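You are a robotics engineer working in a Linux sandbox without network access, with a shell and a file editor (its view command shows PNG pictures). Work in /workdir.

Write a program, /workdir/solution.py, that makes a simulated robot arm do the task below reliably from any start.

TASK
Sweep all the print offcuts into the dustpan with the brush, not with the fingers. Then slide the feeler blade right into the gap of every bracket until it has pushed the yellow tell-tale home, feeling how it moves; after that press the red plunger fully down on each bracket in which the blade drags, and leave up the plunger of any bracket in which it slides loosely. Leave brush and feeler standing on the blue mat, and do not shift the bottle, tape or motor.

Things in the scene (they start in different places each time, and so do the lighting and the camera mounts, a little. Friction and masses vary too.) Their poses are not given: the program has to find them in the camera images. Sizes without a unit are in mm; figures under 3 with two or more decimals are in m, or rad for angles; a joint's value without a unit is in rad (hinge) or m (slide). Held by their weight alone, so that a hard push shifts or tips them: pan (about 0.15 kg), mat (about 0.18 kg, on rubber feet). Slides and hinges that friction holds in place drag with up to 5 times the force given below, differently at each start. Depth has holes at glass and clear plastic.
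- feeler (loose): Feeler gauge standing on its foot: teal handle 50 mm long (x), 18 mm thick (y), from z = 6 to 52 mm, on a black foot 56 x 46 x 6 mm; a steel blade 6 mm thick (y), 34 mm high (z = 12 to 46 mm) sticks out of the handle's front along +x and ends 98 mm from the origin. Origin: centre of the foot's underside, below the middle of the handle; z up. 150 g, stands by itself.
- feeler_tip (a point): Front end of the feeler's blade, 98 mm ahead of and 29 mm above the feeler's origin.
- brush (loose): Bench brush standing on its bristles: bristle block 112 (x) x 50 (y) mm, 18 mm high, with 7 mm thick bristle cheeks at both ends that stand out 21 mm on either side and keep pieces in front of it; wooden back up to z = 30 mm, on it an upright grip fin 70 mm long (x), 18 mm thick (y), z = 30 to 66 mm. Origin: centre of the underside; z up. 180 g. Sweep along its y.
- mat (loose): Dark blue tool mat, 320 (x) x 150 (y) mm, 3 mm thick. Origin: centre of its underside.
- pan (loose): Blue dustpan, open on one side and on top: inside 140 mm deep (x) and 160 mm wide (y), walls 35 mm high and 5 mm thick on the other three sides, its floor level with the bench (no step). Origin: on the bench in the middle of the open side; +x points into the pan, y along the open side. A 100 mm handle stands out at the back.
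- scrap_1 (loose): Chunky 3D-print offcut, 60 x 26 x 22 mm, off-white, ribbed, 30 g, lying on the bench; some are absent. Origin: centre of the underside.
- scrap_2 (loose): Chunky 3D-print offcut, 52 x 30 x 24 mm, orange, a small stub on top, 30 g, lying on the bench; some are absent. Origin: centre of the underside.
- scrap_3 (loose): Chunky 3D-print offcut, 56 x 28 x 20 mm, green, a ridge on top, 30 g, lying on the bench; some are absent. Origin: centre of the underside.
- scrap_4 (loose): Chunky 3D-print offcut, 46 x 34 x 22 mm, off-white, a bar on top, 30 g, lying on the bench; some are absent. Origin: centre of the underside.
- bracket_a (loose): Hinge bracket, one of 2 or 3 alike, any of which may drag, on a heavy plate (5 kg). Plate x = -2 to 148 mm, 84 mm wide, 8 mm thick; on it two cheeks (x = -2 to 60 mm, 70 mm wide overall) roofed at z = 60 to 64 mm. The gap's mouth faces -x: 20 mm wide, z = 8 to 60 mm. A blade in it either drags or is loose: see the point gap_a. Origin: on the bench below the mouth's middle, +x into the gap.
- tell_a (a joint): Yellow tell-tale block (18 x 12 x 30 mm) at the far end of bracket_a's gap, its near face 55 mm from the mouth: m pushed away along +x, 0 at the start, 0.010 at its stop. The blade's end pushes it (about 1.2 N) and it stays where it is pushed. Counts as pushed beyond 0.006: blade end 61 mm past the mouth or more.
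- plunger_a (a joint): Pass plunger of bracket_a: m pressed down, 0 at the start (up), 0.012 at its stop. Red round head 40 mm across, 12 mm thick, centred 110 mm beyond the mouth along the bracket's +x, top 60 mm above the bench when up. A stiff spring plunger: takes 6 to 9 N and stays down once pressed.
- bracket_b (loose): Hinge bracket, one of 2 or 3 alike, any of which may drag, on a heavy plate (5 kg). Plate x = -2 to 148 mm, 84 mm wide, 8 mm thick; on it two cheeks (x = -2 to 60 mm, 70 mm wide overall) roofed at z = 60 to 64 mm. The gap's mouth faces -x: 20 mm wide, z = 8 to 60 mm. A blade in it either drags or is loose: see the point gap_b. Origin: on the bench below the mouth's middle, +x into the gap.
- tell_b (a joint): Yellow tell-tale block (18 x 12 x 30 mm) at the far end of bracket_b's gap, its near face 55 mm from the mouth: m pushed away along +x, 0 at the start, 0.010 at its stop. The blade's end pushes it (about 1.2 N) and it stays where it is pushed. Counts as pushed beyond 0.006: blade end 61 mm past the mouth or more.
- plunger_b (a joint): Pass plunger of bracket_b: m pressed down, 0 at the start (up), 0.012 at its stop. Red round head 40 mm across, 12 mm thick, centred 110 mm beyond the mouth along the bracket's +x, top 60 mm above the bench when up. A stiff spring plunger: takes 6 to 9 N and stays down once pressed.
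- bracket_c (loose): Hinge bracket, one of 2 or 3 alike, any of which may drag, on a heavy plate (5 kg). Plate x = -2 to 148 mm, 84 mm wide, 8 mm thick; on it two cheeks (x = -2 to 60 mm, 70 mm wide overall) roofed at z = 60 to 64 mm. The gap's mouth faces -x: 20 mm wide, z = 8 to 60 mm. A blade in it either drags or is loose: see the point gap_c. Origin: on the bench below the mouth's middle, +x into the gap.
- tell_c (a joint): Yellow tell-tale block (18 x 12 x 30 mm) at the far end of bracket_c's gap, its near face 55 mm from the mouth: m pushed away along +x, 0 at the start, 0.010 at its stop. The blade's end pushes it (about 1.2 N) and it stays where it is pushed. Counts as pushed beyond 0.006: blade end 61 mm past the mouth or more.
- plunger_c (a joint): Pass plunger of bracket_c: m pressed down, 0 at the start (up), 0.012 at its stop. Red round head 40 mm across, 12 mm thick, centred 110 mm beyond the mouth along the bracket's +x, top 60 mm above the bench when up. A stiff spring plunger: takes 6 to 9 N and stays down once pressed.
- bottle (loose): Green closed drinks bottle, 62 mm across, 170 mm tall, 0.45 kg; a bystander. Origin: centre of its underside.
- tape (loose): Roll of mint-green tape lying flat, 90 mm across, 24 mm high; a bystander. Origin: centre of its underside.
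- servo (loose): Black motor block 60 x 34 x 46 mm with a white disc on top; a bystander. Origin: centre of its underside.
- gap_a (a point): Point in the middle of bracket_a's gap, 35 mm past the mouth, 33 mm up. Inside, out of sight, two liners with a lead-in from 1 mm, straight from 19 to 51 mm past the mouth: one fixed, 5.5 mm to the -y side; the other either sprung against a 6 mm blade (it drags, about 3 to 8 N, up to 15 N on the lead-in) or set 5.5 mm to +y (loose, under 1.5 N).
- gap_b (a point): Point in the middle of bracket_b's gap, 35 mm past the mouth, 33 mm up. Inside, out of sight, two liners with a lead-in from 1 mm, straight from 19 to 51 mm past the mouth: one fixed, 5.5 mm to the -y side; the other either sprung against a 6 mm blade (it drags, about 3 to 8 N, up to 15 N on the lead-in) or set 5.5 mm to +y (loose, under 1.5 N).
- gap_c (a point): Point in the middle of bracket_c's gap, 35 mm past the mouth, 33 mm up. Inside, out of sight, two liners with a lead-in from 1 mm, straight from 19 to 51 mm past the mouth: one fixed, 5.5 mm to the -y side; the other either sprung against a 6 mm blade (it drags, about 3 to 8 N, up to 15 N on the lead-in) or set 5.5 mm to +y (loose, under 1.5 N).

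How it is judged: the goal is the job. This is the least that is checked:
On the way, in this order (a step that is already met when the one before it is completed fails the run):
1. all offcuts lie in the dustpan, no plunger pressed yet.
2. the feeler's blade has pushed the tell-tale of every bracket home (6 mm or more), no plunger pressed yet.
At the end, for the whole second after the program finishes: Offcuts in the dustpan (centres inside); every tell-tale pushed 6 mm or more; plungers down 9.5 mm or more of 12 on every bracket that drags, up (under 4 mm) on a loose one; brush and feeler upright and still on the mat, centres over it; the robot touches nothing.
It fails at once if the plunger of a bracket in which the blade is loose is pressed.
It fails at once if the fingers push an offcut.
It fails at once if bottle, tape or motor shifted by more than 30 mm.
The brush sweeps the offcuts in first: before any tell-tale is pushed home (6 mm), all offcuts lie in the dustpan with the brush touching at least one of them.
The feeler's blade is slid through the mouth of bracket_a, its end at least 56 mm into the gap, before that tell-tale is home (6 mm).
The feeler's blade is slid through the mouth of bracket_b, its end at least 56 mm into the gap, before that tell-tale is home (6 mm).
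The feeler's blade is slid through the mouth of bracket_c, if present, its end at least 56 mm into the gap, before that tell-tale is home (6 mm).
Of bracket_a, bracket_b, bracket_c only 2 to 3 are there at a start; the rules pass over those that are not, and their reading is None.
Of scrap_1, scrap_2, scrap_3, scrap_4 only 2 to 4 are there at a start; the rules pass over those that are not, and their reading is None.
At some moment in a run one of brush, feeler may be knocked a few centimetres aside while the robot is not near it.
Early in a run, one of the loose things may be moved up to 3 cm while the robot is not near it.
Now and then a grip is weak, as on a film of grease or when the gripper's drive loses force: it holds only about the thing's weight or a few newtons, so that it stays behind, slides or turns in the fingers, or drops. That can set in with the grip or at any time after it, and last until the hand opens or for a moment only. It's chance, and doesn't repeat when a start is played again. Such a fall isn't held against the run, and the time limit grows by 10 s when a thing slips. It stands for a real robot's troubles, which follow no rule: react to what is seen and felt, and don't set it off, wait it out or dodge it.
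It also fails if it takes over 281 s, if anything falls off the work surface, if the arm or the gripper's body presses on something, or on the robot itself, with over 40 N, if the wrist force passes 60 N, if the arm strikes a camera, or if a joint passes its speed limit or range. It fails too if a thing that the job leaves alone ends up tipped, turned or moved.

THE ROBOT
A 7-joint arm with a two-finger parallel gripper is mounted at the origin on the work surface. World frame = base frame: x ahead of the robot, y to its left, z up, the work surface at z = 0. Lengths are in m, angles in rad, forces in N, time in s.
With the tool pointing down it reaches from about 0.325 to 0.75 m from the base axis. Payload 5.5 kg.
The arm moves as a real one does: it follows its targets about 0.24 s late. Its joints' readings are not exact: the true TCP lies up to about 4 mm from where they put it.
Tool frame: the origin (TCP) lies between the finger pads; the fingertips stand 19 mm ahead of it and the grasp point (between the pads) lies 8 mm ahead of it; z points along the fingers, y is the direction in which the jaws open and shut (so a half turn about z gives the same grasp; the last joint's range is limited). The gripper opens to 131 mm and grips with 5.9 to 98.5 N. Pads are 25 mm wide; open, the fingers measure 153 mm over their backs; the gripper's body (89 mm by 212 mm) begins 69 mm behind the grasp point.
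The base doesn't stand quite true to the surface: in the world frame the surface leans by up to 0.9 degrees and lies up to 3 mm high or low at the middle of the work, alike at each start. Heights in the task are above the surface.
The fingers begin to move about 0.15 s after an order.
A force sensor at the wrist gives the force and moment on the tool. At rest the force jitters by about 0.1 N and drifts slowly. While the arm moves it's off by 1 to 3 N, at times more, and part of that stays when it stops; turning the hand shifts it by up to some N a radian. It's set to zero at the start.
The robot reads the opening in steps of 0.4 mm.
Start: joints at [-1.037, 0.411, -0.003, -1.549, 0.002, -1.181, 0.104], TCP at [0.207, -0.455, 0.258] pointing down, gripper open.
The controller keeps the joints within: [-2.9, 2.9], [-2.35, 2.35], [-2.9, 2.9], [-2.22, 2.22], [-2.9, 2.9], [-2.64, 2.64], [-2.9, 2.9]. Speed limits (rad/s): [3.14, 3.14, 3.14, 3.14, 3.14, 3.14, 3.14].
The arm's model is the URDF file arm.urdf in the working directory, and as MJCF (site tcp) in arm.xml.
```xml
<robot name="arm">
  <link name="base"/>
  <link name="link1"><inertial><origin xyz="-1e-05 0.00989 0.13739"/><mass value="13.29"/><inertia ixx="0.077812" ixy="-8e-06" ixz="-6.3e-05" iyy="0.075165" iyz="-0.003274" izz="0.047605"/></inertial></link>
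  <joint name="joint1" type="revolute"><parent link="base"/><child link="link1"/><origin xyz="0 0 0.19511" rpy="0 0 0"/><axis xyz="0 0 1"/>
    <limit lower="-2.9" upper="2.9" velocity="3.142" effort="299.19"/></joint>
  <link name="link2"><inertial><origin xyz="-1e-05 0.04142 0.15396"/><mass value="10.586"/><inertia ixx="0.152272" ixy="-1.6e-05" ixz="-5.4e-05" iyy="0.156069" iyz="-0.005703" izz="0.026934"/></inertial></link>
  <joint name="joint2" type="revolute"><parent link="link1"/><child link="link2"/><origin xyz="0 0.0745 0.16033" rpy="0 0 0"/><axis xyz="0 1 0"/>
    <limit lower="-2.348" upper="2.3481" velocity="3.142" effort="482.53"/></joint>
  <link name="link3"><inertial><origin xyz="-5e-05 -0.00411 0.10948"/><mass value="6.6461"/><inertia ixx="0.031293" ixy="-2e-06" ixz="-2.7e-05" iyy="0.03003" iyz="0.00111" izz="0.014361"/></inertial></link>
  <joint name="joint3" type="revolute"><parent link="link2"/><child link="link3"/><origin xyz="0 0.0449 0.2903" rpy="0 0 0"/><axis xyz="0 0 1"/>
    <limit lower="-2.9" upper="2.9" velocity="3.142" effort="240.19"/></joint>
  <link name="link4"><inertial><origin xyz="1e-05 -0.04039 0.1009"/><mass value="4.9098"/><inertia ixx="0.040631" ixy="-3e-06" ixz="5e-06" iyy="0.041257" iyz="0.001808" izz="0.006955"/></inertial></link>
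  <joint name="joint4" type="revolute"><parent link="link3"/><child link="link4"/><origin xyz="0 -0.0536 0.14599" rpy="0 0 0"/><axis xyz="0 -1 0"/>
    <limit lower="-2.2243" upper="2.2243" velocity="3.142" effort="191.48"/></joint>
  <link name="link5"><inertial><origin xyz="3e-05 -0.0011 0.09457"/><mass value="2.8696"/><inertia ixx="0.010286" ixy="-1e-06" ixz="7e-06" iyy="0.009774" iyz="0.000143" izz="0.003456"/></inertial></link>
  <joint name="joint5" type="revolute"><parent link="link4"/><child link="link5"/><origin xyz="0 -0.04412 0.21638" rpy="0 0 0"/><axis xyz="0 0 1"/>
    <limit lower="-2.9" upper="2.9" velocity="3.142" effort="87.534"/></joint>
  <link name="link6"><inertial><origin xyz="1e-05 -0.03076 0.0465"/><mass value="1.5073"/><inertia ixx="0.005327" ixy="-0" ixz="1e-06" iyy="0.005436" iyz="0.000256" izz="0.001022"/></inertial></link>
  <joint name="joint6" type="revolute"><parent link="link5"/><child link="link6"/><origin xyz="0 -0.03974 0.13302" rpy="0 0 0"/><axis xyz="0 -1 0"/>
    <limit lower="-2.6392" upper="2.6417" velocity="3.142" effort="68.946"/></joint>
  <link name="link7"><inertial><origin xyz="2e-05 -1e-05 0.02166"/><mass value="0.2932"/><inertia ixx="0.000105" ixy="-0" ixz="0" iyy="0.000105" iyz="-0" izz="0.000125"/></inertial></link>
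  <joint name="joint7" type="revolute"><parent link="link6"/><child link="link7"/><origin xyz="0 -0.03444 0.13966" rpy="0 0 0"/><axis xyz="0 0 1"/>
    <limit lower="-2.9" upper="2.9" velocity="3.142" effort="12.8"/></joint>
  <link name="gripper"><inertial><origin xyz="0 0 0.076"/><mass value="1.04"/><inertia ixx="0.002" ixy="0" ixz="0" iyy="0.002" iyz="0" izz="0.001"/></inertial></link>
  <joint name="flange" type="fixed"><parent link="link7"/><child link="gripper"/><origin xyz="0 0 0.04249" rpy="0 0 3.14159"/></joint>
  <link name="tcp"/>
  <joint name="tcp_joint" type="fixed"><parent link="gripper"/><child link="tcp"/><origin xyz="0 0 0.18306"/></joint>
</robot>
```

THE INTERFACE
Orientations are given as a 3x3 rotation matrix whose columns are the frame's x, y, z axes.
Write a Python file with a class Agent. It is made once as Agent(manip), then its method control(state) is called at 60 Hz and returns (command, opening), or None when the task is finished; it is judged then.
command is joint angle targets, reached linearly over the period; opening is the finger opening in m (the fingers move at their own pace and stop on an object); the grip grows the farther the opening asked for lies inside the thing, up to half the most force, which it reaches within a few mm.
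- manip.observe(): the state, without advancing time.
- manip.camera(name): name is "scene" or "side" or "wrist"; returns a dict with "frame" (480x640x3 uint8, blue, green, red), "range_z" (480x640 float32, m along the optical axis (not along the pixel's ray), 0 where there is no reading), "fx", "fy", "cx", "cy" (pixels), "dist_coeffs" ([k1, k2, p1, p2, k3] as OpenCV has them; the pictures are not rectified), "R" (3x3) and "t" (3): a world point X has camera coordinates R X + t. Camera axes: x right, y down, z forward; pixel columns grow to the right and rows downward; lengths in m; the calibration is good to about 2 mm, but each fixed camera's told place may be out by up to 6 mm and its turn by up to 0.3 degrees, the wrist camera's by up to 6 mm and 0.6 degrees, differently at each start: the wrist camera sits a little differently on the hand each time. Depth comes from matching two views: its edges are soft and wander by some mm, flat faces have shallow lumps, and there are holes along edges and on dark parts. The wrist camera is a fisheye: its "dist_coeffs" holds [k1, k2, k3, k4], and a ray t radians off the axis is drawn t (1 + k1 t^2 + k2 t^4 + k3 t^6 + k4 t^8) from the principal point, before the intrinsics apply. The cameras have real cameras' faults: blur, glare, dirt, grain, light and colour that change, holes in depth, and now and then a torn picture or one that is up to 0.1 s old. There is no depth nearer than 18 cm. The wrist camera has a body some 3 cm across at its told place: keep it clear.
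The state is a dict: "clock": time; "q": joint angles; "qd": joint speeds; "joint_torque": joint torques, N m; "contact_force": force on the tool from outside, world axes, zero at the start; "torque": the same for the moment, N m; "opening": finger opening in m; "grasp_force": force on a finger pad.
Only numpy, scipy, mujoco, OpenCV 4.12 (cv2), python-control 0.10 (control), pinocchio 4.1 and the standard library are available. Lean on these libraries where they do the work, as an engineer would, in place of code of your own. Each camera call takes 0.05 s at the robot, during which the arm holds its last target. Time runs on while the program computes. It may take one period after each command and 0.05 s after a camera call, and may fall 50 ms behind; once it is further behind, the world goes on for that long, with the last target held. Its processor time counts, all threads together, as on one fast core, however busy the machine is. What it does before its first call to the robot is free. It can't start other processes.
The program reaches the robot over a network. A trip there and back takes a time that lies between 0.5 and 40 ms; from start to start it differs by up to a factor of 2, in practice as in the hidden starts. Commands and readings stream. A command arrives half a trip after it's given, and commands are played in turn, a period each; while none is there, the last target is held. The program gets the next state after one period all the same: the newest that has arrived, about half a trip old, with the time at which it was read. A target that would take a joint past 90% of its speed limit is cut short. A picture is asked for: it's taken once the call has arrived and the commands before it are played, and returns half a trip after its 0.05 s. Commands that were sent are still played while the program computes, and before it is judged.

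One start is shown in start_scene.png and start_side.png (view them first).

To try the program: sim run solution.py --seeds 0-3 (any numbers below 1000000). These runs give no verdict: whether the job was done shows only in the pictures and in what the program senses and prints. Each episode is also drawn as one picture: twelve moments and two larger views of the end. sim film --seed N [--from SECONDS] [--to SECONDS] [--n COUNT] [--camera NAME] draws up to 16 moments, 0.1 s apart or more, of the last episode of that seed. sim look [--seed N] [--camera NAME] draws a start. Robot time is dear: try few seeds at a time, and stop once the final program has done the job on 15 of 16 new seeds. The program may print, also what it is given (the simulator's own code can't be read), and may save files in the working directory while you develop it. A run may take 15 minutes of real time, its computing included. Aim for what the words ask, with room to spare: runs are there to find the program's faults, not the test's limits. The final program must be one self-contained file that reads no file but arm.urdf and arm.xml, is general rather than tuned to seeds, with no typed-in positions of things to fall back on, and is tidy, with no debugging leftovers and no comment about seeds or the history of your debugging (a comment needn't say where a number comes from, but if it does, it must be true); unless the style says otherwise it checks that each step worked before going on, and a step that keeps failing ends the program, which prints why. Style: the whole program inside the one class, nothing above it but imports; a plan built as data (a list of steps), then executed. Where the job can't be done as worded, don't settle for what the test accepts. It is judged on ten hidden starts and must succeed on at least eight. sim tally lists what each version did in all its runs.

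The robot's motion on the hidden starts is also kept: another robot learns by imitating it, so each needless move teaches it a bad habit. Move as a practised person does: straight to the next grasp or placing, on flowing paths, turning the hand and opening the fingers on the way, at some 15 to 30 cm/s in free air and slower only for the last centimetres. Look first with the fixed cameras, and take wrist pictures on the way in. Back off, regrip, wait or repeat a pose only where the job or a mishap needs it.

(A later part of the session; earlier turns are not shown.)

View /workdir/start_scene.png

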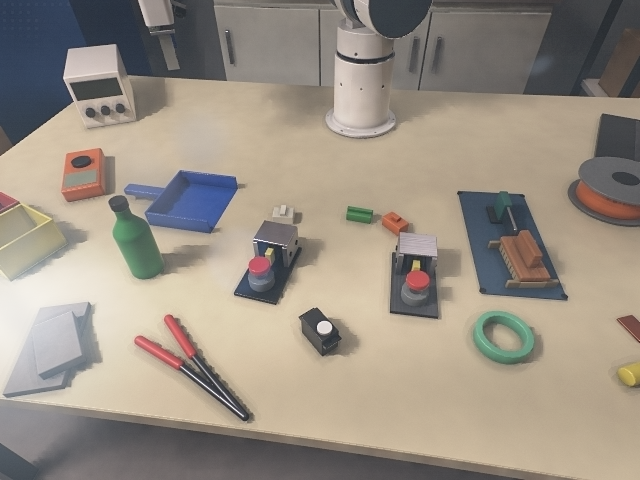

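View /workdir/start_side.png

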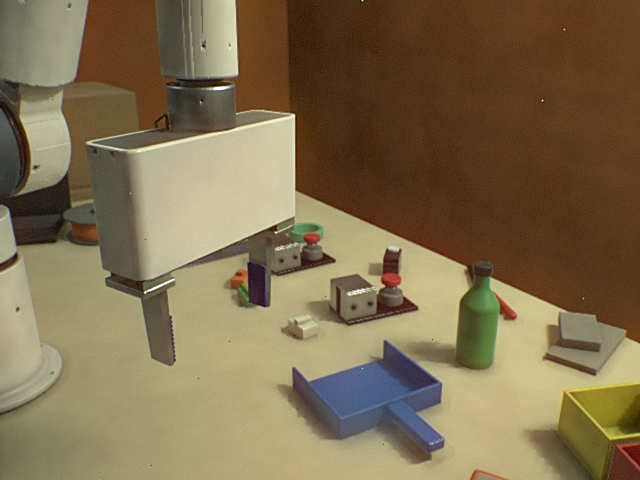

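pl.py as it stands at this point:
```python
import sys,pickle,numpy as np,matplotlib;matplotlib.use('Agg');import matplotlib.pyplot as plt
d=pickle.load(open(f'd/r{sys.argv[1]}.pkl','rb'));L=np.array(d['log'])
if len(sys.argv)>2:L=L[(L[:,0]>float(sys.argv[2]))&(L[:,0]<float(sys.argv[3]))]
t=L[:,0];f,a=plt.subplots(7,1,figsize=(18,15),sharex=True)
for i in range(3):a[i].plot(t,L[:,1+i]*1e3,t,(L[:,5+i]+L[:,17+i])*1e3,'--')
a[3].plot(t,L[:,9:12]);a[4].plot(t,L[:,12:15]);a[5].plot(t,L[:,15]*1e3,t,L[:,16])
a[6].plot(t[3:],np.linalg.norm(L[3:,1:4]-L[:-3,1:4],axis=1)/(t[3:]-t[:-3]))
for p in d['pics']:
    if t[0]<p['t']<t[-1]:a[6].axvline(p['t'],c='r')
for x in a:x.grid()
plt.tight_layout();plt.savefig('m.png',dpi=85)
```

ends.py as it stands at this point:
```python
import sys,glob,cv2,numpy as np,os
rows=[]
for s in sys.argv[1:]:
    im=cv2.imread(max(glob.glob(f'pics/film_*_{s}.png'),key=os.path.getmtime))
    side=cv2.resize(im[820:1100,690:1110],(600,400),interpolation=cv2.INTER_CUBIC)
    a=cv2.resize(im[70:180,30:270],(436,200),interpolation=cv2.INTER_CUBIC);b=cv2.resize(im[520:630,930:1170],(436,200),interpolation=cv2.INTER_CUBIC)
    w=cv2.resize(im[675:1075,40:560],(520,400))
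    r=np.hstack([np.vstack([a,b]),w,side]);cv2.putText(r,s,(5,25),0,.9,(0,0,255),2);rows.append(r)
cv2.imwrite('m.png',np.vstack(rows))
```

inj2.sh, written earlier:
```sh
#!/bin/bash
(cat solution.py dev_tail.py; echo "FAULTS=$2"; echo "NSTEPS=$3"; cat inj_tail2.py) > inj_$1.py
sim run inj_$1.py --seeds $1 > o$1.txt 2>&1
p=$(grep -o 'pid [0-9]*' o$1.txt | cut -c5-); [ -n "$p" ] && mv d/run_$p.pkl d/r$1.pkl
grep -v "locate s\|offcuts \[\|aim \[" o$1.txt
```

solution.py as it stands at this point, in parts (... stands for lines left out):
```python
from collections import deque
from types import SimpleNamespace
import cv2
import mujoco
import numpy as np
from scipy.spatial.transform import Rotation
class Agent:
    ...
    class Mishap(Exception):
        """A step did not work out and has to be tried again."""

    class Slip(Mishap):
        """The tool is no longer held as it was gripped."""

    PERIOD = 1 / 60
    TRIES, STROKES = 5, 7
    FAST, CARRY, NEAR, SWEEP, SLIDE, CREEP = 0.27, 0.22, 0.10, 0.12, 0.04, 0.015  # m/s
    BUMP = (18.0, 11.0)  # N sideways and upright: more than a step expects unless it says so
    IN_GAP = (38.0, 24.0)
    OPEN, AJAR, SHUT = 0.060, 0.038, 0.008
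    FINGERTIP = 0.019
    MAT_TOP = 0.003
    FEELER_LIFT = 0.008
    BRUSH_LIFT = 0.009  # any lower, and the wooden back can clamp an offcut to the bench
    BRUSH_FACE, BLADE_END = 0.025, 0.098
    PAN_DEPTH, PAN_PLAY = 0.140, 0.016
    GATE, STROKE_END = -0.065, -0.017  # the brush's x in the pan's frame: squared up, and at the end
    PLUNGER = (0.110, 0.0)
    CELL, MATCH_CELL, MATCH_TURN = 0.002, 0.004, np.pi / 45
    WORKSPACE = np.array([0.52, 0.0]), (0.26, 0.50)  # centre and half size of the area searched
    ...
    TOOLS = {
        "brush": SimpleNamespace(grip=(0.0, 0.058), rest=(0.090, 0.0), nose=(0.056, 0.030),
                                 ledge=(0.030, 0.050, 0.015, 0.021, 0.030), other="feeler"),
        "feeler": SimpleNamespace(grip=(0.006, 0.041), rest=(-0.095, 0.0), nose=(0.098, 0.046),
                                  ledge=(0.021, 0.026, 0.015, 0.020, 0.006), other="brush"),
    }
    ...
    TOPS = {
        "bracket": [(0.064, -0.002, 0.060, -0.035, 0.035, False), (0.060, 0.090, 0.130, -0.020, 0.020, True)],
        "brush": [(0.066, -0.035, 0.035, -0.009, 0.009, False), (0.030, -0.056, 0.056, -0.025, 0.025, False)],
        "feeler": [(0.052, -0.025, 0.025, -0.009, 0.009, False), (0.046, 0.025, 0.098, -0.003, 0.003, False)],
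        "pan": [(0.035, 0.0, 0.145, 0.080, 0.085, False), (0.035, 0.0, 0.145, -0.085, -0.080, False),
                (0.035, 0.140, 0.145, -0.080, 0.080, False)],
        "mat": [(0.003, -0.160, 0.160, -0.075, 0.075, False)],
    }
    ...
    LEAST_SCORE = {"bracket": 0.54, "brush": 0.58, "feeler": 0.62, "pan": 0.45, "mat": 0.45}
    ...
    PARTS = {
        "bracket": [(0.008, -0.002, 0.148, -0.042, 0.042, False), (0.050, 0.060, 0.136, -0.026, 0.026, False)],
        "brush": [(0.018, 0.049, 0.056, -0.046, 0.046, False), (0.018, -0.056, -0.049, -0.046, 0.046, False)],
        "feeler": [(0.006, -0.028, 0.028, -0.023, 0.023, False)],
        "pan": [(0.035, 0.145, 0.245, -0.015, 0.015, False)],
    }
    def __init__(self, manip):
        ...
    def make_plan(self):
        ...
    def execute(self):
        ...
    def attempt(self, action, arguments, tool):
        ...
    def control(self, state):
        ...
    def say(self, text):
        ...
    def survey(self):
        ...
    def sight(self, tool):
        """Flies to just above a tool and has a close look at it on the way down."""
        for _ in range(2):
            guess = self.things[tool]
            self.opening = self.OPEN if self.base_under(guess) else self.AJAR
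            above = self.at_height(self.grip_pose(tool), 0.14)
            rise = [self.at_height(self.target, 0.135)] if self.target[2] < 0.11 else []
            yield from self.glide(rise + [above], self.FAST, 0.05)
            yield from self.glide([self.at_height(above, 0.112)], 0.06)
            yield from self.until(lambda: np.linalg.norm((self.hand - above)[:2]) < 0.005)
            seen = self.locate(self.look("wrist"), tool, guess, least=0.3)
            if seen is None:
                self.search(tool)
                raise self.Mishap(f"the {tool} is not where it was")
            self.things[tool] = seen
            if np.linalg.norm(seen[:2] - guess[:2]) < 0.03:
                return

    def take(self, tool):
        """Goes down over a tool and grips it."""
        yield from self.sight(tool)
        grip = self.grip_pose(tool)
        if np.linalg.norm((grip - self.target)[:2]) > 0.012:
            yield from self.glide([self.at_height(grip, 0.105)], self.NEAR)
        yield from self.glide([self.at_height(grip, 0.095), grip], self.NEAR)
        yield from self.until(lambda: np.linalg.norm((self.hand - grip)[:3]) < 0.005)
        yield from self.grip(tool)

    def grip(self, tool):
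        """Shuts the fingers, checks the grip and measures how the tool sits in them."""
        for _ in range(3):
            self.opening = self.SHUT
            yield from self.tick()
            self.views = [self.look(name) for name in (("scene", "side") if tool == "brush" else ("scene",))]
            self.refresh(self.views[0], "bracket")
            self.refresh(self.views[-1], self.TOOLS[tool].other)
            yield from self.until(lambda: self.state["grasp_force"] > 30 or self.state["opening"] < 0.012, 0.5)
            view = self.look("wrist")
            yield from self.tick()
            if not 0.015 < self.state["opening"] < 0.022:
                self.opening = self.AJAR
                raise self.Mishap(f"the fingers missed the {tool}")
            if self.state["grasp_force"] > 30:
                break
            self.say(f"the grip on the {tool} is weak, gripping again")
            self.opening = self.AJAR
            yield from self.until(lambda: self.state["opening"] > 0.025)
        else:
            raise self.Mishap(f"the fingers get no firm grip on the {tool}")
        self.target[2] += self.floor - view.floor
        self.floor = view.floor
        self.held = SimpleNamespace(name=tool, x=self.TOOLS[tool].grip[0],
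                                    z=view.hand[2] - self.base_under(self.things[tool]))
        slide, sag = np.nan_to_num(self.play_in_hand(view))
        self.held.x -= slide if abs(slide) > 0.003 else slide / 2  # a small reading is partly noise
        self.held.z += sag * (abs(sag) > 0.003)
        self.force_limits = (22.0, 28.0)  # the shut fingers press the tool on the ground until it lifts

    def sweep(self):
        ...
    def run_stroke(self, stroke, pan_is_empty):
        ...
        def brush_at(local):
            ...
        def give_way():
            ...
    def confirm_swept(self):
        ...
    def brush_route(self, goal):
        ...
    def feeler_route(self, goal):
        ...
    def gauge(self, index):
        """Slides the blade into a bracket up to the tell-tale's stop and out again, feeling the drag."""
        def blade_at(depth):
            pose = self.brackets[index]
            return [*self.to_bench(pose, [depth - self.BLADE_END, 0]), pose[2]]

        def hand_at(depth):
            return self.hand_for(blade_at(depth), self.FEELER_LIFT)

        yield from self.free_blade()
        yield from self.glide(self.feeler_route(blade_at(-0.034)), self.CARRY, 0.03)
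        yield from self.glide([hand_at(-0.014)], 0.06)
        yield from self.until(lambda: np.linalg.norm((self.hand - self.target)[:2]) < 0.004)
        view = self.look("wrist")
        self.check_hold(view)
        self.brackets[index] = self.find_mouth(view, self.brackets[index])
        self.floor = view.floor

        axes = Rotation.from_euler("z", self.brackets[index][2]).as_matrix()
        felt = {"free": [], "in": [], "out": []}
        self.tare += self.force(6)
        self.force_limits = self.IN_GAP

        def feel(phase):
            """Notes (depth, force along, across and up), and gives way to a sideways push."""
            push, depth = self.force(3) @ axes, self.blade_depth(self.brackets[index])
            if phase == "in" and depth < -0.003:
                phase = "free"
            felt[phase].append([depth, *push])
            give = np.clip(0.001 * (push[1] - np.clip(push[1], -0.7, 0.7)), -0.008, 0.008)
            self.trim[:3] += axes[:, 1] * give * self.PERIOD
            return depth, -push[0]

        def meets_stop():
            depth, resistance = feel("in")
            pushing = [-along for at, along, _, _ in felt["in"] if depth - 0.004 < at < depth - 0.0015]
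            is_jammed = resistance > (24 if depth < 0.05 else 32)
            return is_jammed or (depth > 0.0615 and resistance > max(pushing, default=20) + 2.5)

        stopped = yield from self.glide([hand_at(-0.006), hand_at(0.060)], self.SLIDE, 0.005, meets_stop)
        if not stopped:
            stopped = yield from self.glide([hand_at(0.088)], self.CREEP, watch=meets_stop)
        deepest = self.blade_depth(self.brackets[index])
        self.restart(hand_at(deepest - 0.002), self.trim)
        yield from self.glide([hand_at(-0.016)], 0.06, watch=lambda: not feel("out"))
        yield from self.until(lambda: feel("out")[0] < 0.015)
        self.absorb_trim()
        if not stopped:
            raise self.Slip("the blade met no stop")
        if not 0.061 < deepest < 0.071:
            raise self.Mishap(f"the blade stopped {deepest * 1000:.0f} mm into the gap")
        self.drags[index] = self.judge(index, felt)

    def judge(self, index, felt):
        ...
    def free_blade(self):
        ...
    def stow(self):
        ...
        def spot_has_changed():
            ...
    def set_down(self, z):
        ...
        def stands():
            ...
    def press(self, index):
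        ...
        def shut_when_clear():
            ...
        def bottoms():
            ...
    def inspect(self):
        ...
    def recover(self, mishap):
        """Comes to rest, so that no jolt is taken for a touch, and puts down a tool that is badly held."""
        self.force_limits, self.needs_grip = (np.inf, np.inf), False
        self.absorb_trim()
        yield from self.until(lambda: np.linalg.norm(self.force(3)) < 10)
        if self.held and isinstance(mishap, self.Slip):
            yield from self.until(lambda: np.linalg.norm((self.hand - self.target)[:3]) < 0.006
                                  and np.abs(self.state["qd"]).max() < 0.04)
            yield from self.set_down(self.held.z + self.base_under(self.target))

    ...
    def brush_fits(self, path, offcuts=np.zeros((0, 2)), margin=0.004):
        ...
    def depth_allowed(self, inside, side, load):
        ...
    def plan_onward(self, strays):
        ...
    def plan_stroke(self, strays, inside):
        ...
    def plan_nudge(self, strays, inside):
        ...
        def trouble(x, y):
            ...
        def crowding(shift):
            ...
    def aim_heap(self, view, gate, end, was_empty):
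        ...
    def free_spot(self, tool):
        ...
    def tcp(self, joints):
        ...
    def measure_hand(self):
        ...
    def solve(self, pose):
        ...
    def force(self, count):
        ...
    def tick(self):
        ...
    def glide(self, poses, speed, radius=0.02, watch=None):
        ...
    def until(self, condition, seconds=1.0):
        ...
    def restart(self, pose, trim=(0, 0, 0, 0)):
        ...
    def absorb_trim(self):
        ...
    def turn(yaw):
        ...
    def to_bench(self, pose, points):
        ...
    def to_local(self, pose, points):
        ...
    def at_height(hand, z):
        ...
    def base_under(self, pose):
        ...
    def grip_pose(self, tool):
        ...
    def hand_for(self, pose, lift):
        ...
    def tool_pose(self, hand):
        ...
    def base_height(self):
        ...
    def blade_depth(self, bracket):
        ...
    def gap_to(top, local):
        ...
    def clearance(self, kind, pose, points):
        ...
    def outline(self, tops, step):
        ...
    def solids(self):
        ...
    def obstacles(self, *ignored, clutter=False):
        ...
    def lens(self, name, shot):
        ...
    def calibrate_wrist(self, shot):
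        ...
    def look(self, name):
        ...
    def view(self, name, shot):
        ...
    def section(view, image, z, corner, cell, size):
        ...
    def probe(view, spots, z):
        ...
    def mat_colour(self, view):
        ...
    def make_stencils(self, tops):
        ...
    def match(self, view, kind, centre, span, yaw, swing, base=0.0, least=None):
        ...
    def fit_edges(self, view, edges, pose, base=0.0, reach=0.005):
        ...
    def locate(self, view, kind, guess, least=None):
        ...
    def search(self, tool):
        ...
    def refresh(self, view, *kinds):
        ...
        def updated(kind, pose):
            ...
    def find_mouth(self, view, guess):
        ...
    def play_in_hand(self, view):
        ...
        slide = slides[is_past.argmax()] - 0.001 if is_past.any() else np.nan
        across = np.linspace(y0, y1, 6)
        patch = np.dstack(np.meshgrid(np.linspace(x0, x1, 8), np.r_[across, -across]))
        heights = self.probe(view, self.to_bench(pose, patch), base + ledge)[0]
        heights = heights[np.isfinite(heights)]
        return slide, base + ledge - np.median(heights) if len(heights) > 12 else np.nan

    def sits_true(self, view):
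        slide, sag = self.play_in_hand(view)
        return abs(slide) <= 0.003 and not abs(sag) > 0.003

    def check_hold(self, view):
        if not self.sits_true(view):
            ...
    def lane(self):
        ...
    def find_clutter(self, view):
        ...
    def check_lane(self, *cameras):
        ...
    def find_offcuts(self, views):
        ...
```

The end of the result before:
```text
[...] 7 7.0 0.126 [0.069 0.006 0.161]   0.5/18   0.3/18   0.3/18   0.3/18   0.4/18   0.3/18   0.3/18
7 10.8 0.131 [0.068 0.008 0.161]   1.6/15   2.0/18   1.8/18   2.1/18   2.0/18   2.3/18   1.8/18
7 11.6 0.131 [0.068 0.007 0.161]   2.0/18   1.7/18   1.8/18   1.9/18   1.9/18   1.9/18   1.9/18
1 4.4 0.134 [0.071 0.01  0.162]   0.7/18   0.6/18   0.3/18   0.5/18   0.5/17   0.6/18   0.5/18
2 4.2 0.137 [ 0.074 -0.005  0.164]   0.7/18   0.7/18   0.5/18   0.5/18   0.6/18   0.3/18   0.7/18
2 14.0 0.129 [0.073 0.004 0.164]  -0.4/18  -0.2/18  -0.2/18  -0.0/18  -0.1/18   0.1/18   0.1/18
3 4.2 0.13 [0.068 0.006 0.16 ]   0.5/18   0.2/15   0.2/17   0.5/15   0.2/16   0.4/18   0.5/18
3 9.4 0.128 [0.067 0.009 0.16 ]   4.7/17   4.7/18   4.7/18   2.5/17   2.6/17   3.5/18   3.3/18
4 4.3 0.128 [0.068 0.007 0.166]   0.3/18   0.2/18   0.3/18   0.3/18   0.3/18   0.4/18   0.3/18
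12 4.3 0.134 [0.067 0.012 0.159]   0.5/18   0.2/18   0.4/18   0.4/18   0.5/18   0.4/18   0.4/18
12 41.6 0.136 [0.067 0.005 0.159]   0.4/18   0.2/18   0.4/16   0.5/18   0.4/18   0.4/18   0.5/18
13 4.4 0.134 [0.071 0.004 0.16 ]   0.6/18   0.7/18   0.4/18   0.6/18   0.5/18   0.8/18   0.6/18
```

```bash
cd /workdir && python3 - <<'P'
exec(open('ed.py').read())
rep('''        """Flies to just above a tool and has a close look at it on the way down."""''',
'''        """Flies to just above a tool and has a close look at it on the way down. Returns that view."""''')
rep('''            seen = self.locate(self.look("wrist"), tool, guess, least=0.3)
''','''            view = self.look("wrist")
            seen = self.locate(view, tool, guess, least=0.3)
''')
rep('''            if np.linalg.norm(seen[:2] - guess[:2]) < 0.03:
                return
''','''            if np.linalg.norm(seen[:2] - guess[:2]) < 0.03:
                break
        return view
''')
rep('''        """Goes down over a tool and grips it."""
        yield from self.sight(tool)
        grip = self.grip_pose(tool)
''','''        """Goes down over a tool and grips it. A brush that leans on something is first stood on the mat."""
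        view = yield from self.sight(tool)
        lean = self.brush_lean(view) if tool == "brush" else 0.0
        grip = self.grip_pose(tool) + [0, 0, 1.2 * lean, 0]
''')
rep('''        yield from self.grip(tool)
''','''        yield from self.grip(tool)
        if lean:
            self.held.x, self.held.z = 0.0, grip[2] - self.base_under(grip)
            yield from self.stow()
            raise self.Mishap("the brush was leaning on something")
''')
rep('''            yield from self.until(lambda: np.linalg.norm((self.hand - self.target)[:3]) < 0.006
''','''            stood = self.at_height(self.grip_pose(self.held.name), self.target[2])
            if self.target[2] > self.held.z + 0.03 and np.linalg.norm((stood - self.target)[:2]) < 0.04:
                yield from self.glide([stood], self.NEAR)
            yield from self.until(lambda: np.linalg.norm((self.hand - self.target)[:3]) < 0.006
''')
rep('''    def sits_true(self, view):''','''    def brush_lean(self, view):
        """How much higher the middle of the brush's back is than if it stood flat; 0 if it does."""
        pose = self.things["brush"]
        back = self.TOPS["brush"][1][0] + self.base_under(pose)
        patch = np.dstack(np.meshgrid(np.linspace(-0.008, 0.008, 5), [-0.020, -0.017, 0.017, 0.020]))
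        rises = self.probe(view, self.to_bench(pose, patch), back)[0] - back
        rise = np.median(np.nan_to_num(rises, posinf=0.0))
        return rise if rise > 0.006 else 0.0

    def sits_true(self, view):''')
save()
P
./inj2.sh 204 '[("s.hand[2]>.075",1.,0),("s.hand[1]<.25 and s.target[2]<.11",.3,.09),("s._step==\"gauge0\" and s.hand[1]<.25",.3,.12)]' 4; python3 pl.py 204 5 24; cp m.png m1.png
# leaning case: same fault, with the put-back switched off so that the brush lands on the feeler
cp solution.py keep.py; sed -i 's/self.target\[2\] > self.held.z + 0.03 and/False and/' solution.py; ./inj2.sh 204 '[("s.hand[2]>.075",1.,0)]' 1; cp keep.py solution.py
```

View /workdir/m1.png

```text
seed 204: ran (41.8 s, 0.38 s of it while the program computed)
  peaks (forces smoothed over 0.04 s; joint_speed as a share of its limit): {'wrist_N': 25.75, 'joint_speed': 0.29}
  printed:
       0.0 s  found 3 brackets
       4.4 s     locate wrist brush [-4.4  4.2 15.3]
       5.9 s     play brush [ 1.  -0.3] x=0.0 z=59.4 floor -4.7/-4.7
       5.9 s     stroke [[-0.335, -0.014, 0.05], [-0.065, 0.0, 0.012], [-0.017, 0.0, 0.0]]
       6.4 s  >>> INJECT s.hand[2]>.075
       6.5 s  sweep: the grip on the brush went weak
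      11.4 s     locate wrist brush [-0.9  0.2  6.7]
      12.9 s     play brush [ 1.  -0.3] x=0.0 z=58.1 floor -4.7/-4.7
      12.9 s     stroke [[-0.335, -0.014, 0.05], [-0.065, 0.0, 0.012], [-0.017, 0.0, 0.0]]
      14.9 s  >>> INJECT s.hand[1]<.25 and s.target[2]<.11
      15.0 s     play brush [ 1.  -0.7] x=-0.5 z=58.1 floor -4.3/-4.7
      15.1 s  sweep: the grip on the brush went weak
      15.3 s  sweep: the brush slipped out of the fingers
      15.8 s     locate wrist brush [ 4.1 -2.2 97.4]
      17.4 s     play brush [0.  0.1] x=0.0 z=57.8 floor -4.3/-4.3
      17.4 s     stroke [[-0.347, -0.005, 0.148], [-0.065, -0.005, 0.037], [-0.017, -0.005, 0.0]]
      25.5 s     play brush [2.  0.1] x=-0.0 z=57.8 floor -4.7/-4.3
      26.9 s  the offcuts are in the pan
      28.4 s     locate wrist feeler [  1.5   2.1 -25.4]
      30.1 s     play feeler [-1.  -0.4] x=6.0 z=42.1 floor -5.1/-5.1
      31.4 s  >>> INJECT s._step=="gauge0" and s.hand[1]<.25
      31.6 s  gauge: the grip on the feeler went weak
      32.9 s     locate wrist feeler [-1.1 -0.5  3.7]
      34.6 s     play feeler [-0.5  0. ] x=6.0 z=40.8 floor -4.6/-4.6
      35.7 s     play feeler [ 0.  -0.1] x=6.2 z=40.8 floor -4.5/-4.6
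      35.7 s     mouth [ 0.5839  0.1597 -0.1236] moved [ 1.7  2.9 29.1]
      40.3 s     deepest 65.7 force -19.2 side max -5.0 0.6 trim -1.8
      40.3 s  bracket 1 resists with 9.8 N going in and 9.3 N coming out: it drags
      40.3 s  job done
    pid 21157
seed 204 drawn, picture: /workdir/pics/film_55_204.png
1 run
seed 204: ran (23.92 s, 0.33 s of it while the program computed)
  peaks (forces smoothed over 0.04 s; joint_speed as a share of its limit): {'wrist_N': 10.63, 'joint_speed': 0.27}
  printed:
       0.0 s  found 3 brackets
       4.3 s     locate wrist brush [-4.7  4.1 12.8]
       5.9 s     play brush [ 1.5 -0.3] x=0.0 z=59.4 floor -4.7/-4.7
       5.9 s     stroke [[-0.335, -0.007, 0.025], [-0.065, 0.0, 0.006], [-0.017, 0.0, 0.0]]
       6.4 s  >>> INJECT s.hand[2]>.075
       6.4 s  sweep: the grip on the brush went weak
       9.5 s     locate wrist brush [11.9 -2.7  3.3]
      10.9 s     play brush [-9.  -1.2] x=0.0 z=74.9 floor -4.7/-4.7
      11.7 s     play brush [-9.  -0.9] x=0.0 z=74.6 floor -4.7/-4.7
      13.7 s  sweep: the brush was leaning on something
      14.4 s     locate wrist brush [-17.4   0.5   6. ]
      16.1 s     play brush [ 1.  -0.3] x=0.0 z=58.2 floor -4.7/-4.7
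      16.1 s     stroke [[-0.335, -0.007, 0.025], [-0.065, 0.0, 0.006], [-0.017, 0.0, 0.0]]
      18.1 s     play brush [ 1.5 -0.6] x=-0.5 z=58.2 floor -4.3/-4.7
      22.2 s  job done
    pid 23060
seed 204 drawn, picture: /workdir/pics/film_56_204.png
1 run
```

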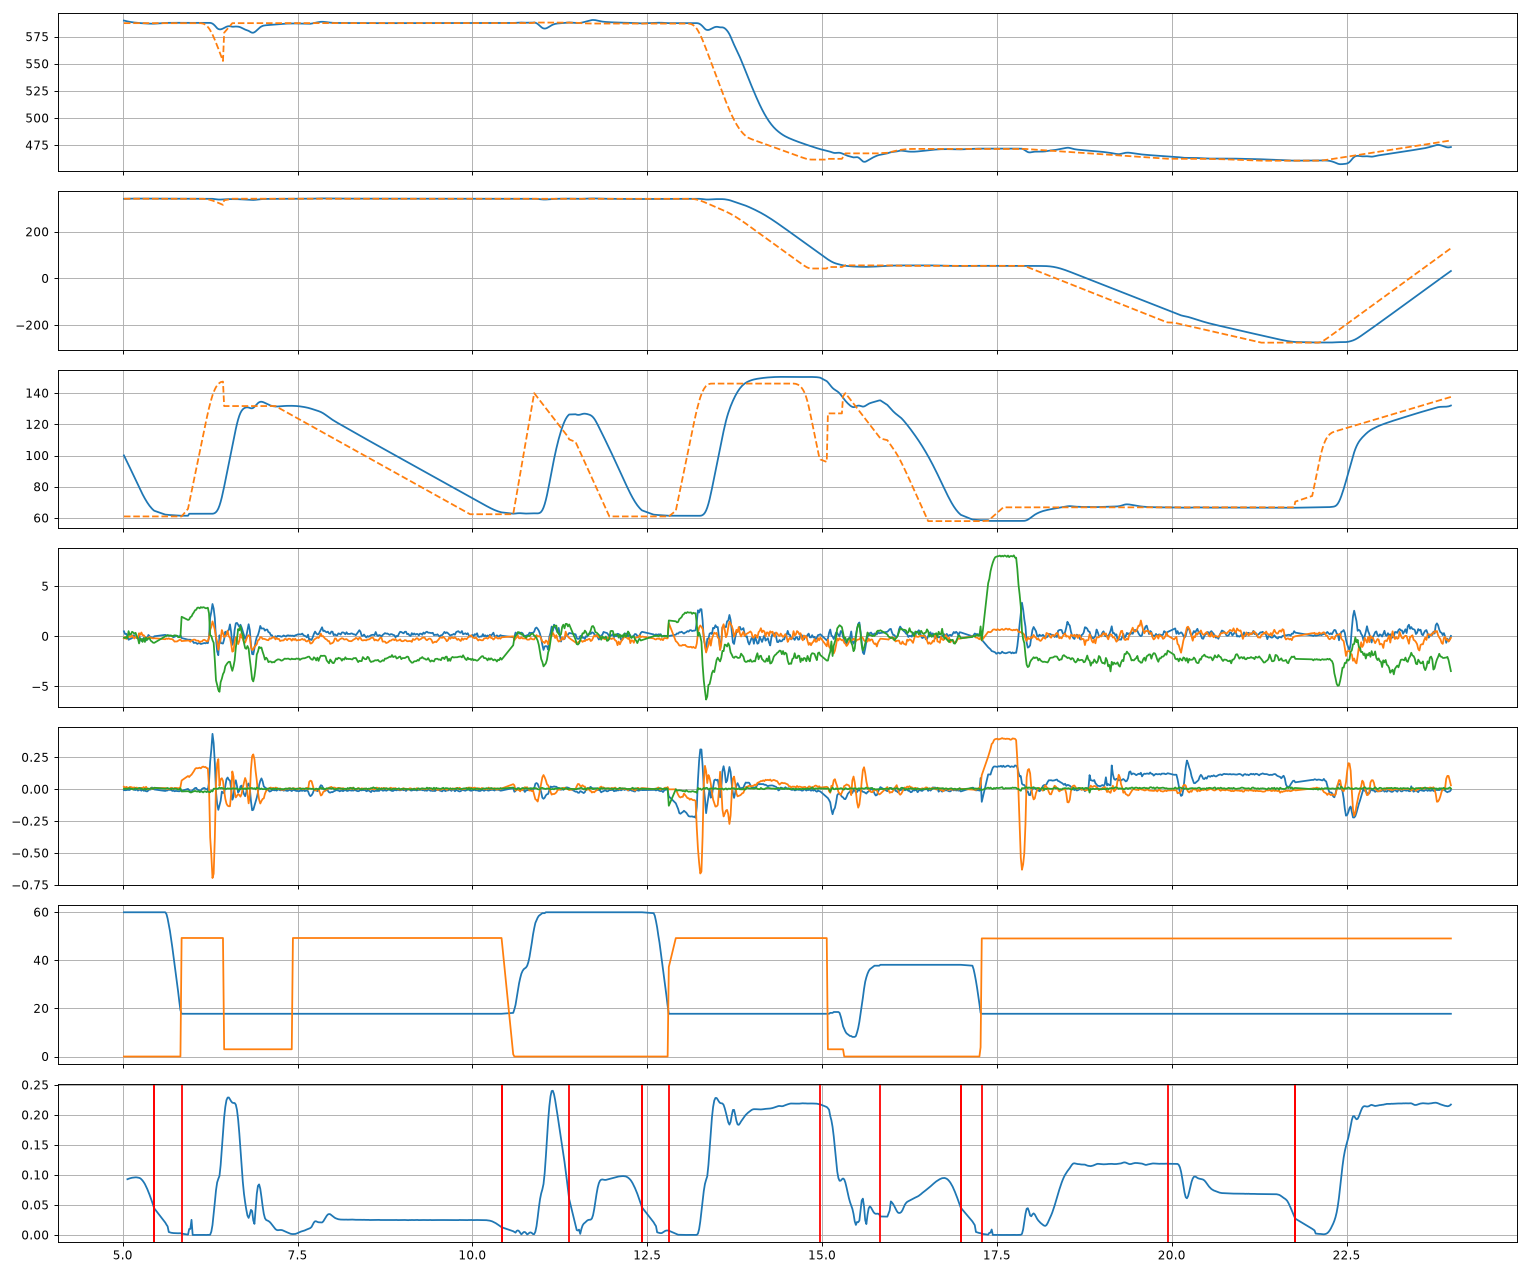

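```bash
cd /workdir && sed -i 's/TRIES, STROKES = 5, 7/TRIES, STROKES = 6, 7/' solution.py && grep -c "False and" solution.py; awk 'length>120' solution.py; md5sum solution.py; sim run solution.py --seeds 300-303 && python3 ends.py 300 301 302 303
```

View /workdir/m.png

```text
0
70a4c6544f8013ba322bf0ca7cfbe25a  solution.py
seed 300: ran (48.0 s, 0.23 s of it while the program computed)
  peaks (forces smoothed over 0.04 s; joint_speed as a share of its limit): {'wrist_N': 26.05, 'joint_speed': 0.29}
  printed:
       0.0 s  found 2 brackets
      18.0 s  the offcuts are in the pan
      29.1 s  bracket 1 resists with 9.9 N going in and 11.3 N coming out: it drags
      35.4 s  bracket 2 resists with 9.4 N going in and 10.4 N coming out: it drags
      43.0 s  plunger 1 pressed by 11.9 mm
      45.8 s  plunger 2 pressed by 11.8 mm
      46.5 s  job done
seed 301: ran (47.55 s, 0.2 s of it while the program computed)
  peaks (forces smoothed over 0.04 s; joint_speed as a share of its limit): {'wrist_N': 26.15, 'joint_speed': 0.29}
  printed:
       0.0 s  found 2 brackets
      17.7 s  the offcuts are in the pan
      28.9 s  bracket 1 resists with 10.4 N going in and 10.2 N coming out: it drags
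      35.2 s  bracket 2 resists with 9.7 N going in and 10.1 N coming out: it drags
      42.7 s  plunger 1 pressed by 11.9 mm
      45.3 s  plunger 2 pressed by 11.9 mm
      46.0 s  job done
seed 302: ran (48.03 s, 0.17 s of it while the program computed)
  peaks (forces smoothed over 0.04 s; joint_speed as a share of its limit): {'wrist_N': 26.68, 'joint_speed': 0.29}
  printed:
       0.0 s  found 2 brackets
      18.0 s  the offcuts are in the pan
      28.6 s  bracket 1 resists with 12.8 N going in and 12.9 N coming out: it drags
      35.5 s  bracket 2 resists with 12.1 N going in and 12.7 N coming out: it drags
      42.4 s  plunger 1 pressed by 12.0 mm
      45.8 s  plunger 2 pressed by 12.0 mm
      46.5 s  job done
seed 303: ran (53.86 s, 0.2 s of it while the program computed)
  peaks (forces smoothed over 0.04 s; joint_speed as a share of its limit): {'wrist_N': 26.92, 'joint_speed': 0.34}
  printed:
       0.0 s  found 2 brackets
      25.6 s  the offcuts are in the pan
      35.8 s  bracket 1 resists with 11.1 N going in and 10.0 N coming out: it drags
      42.5 s  bracket 2 resists with 9.6 N going in and 11.7 N coming out: it drags
      49.0 s  plunger 1 pressed by 12.0 mm
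      51.6 s  plunger 2 pressed by 11.8 mm
      52.3 s  job done
seed 300 drawn, picture: /workdir/pics/film_60_300.png
seed 301 drawn, picture: /workdir/pics/film_60_301.png
seed 302 drawn, picture: /workdir/pics/film_60_302.png
seed 303 drawn, picture: /workdir/pics/film_60_303.png
4 run
```

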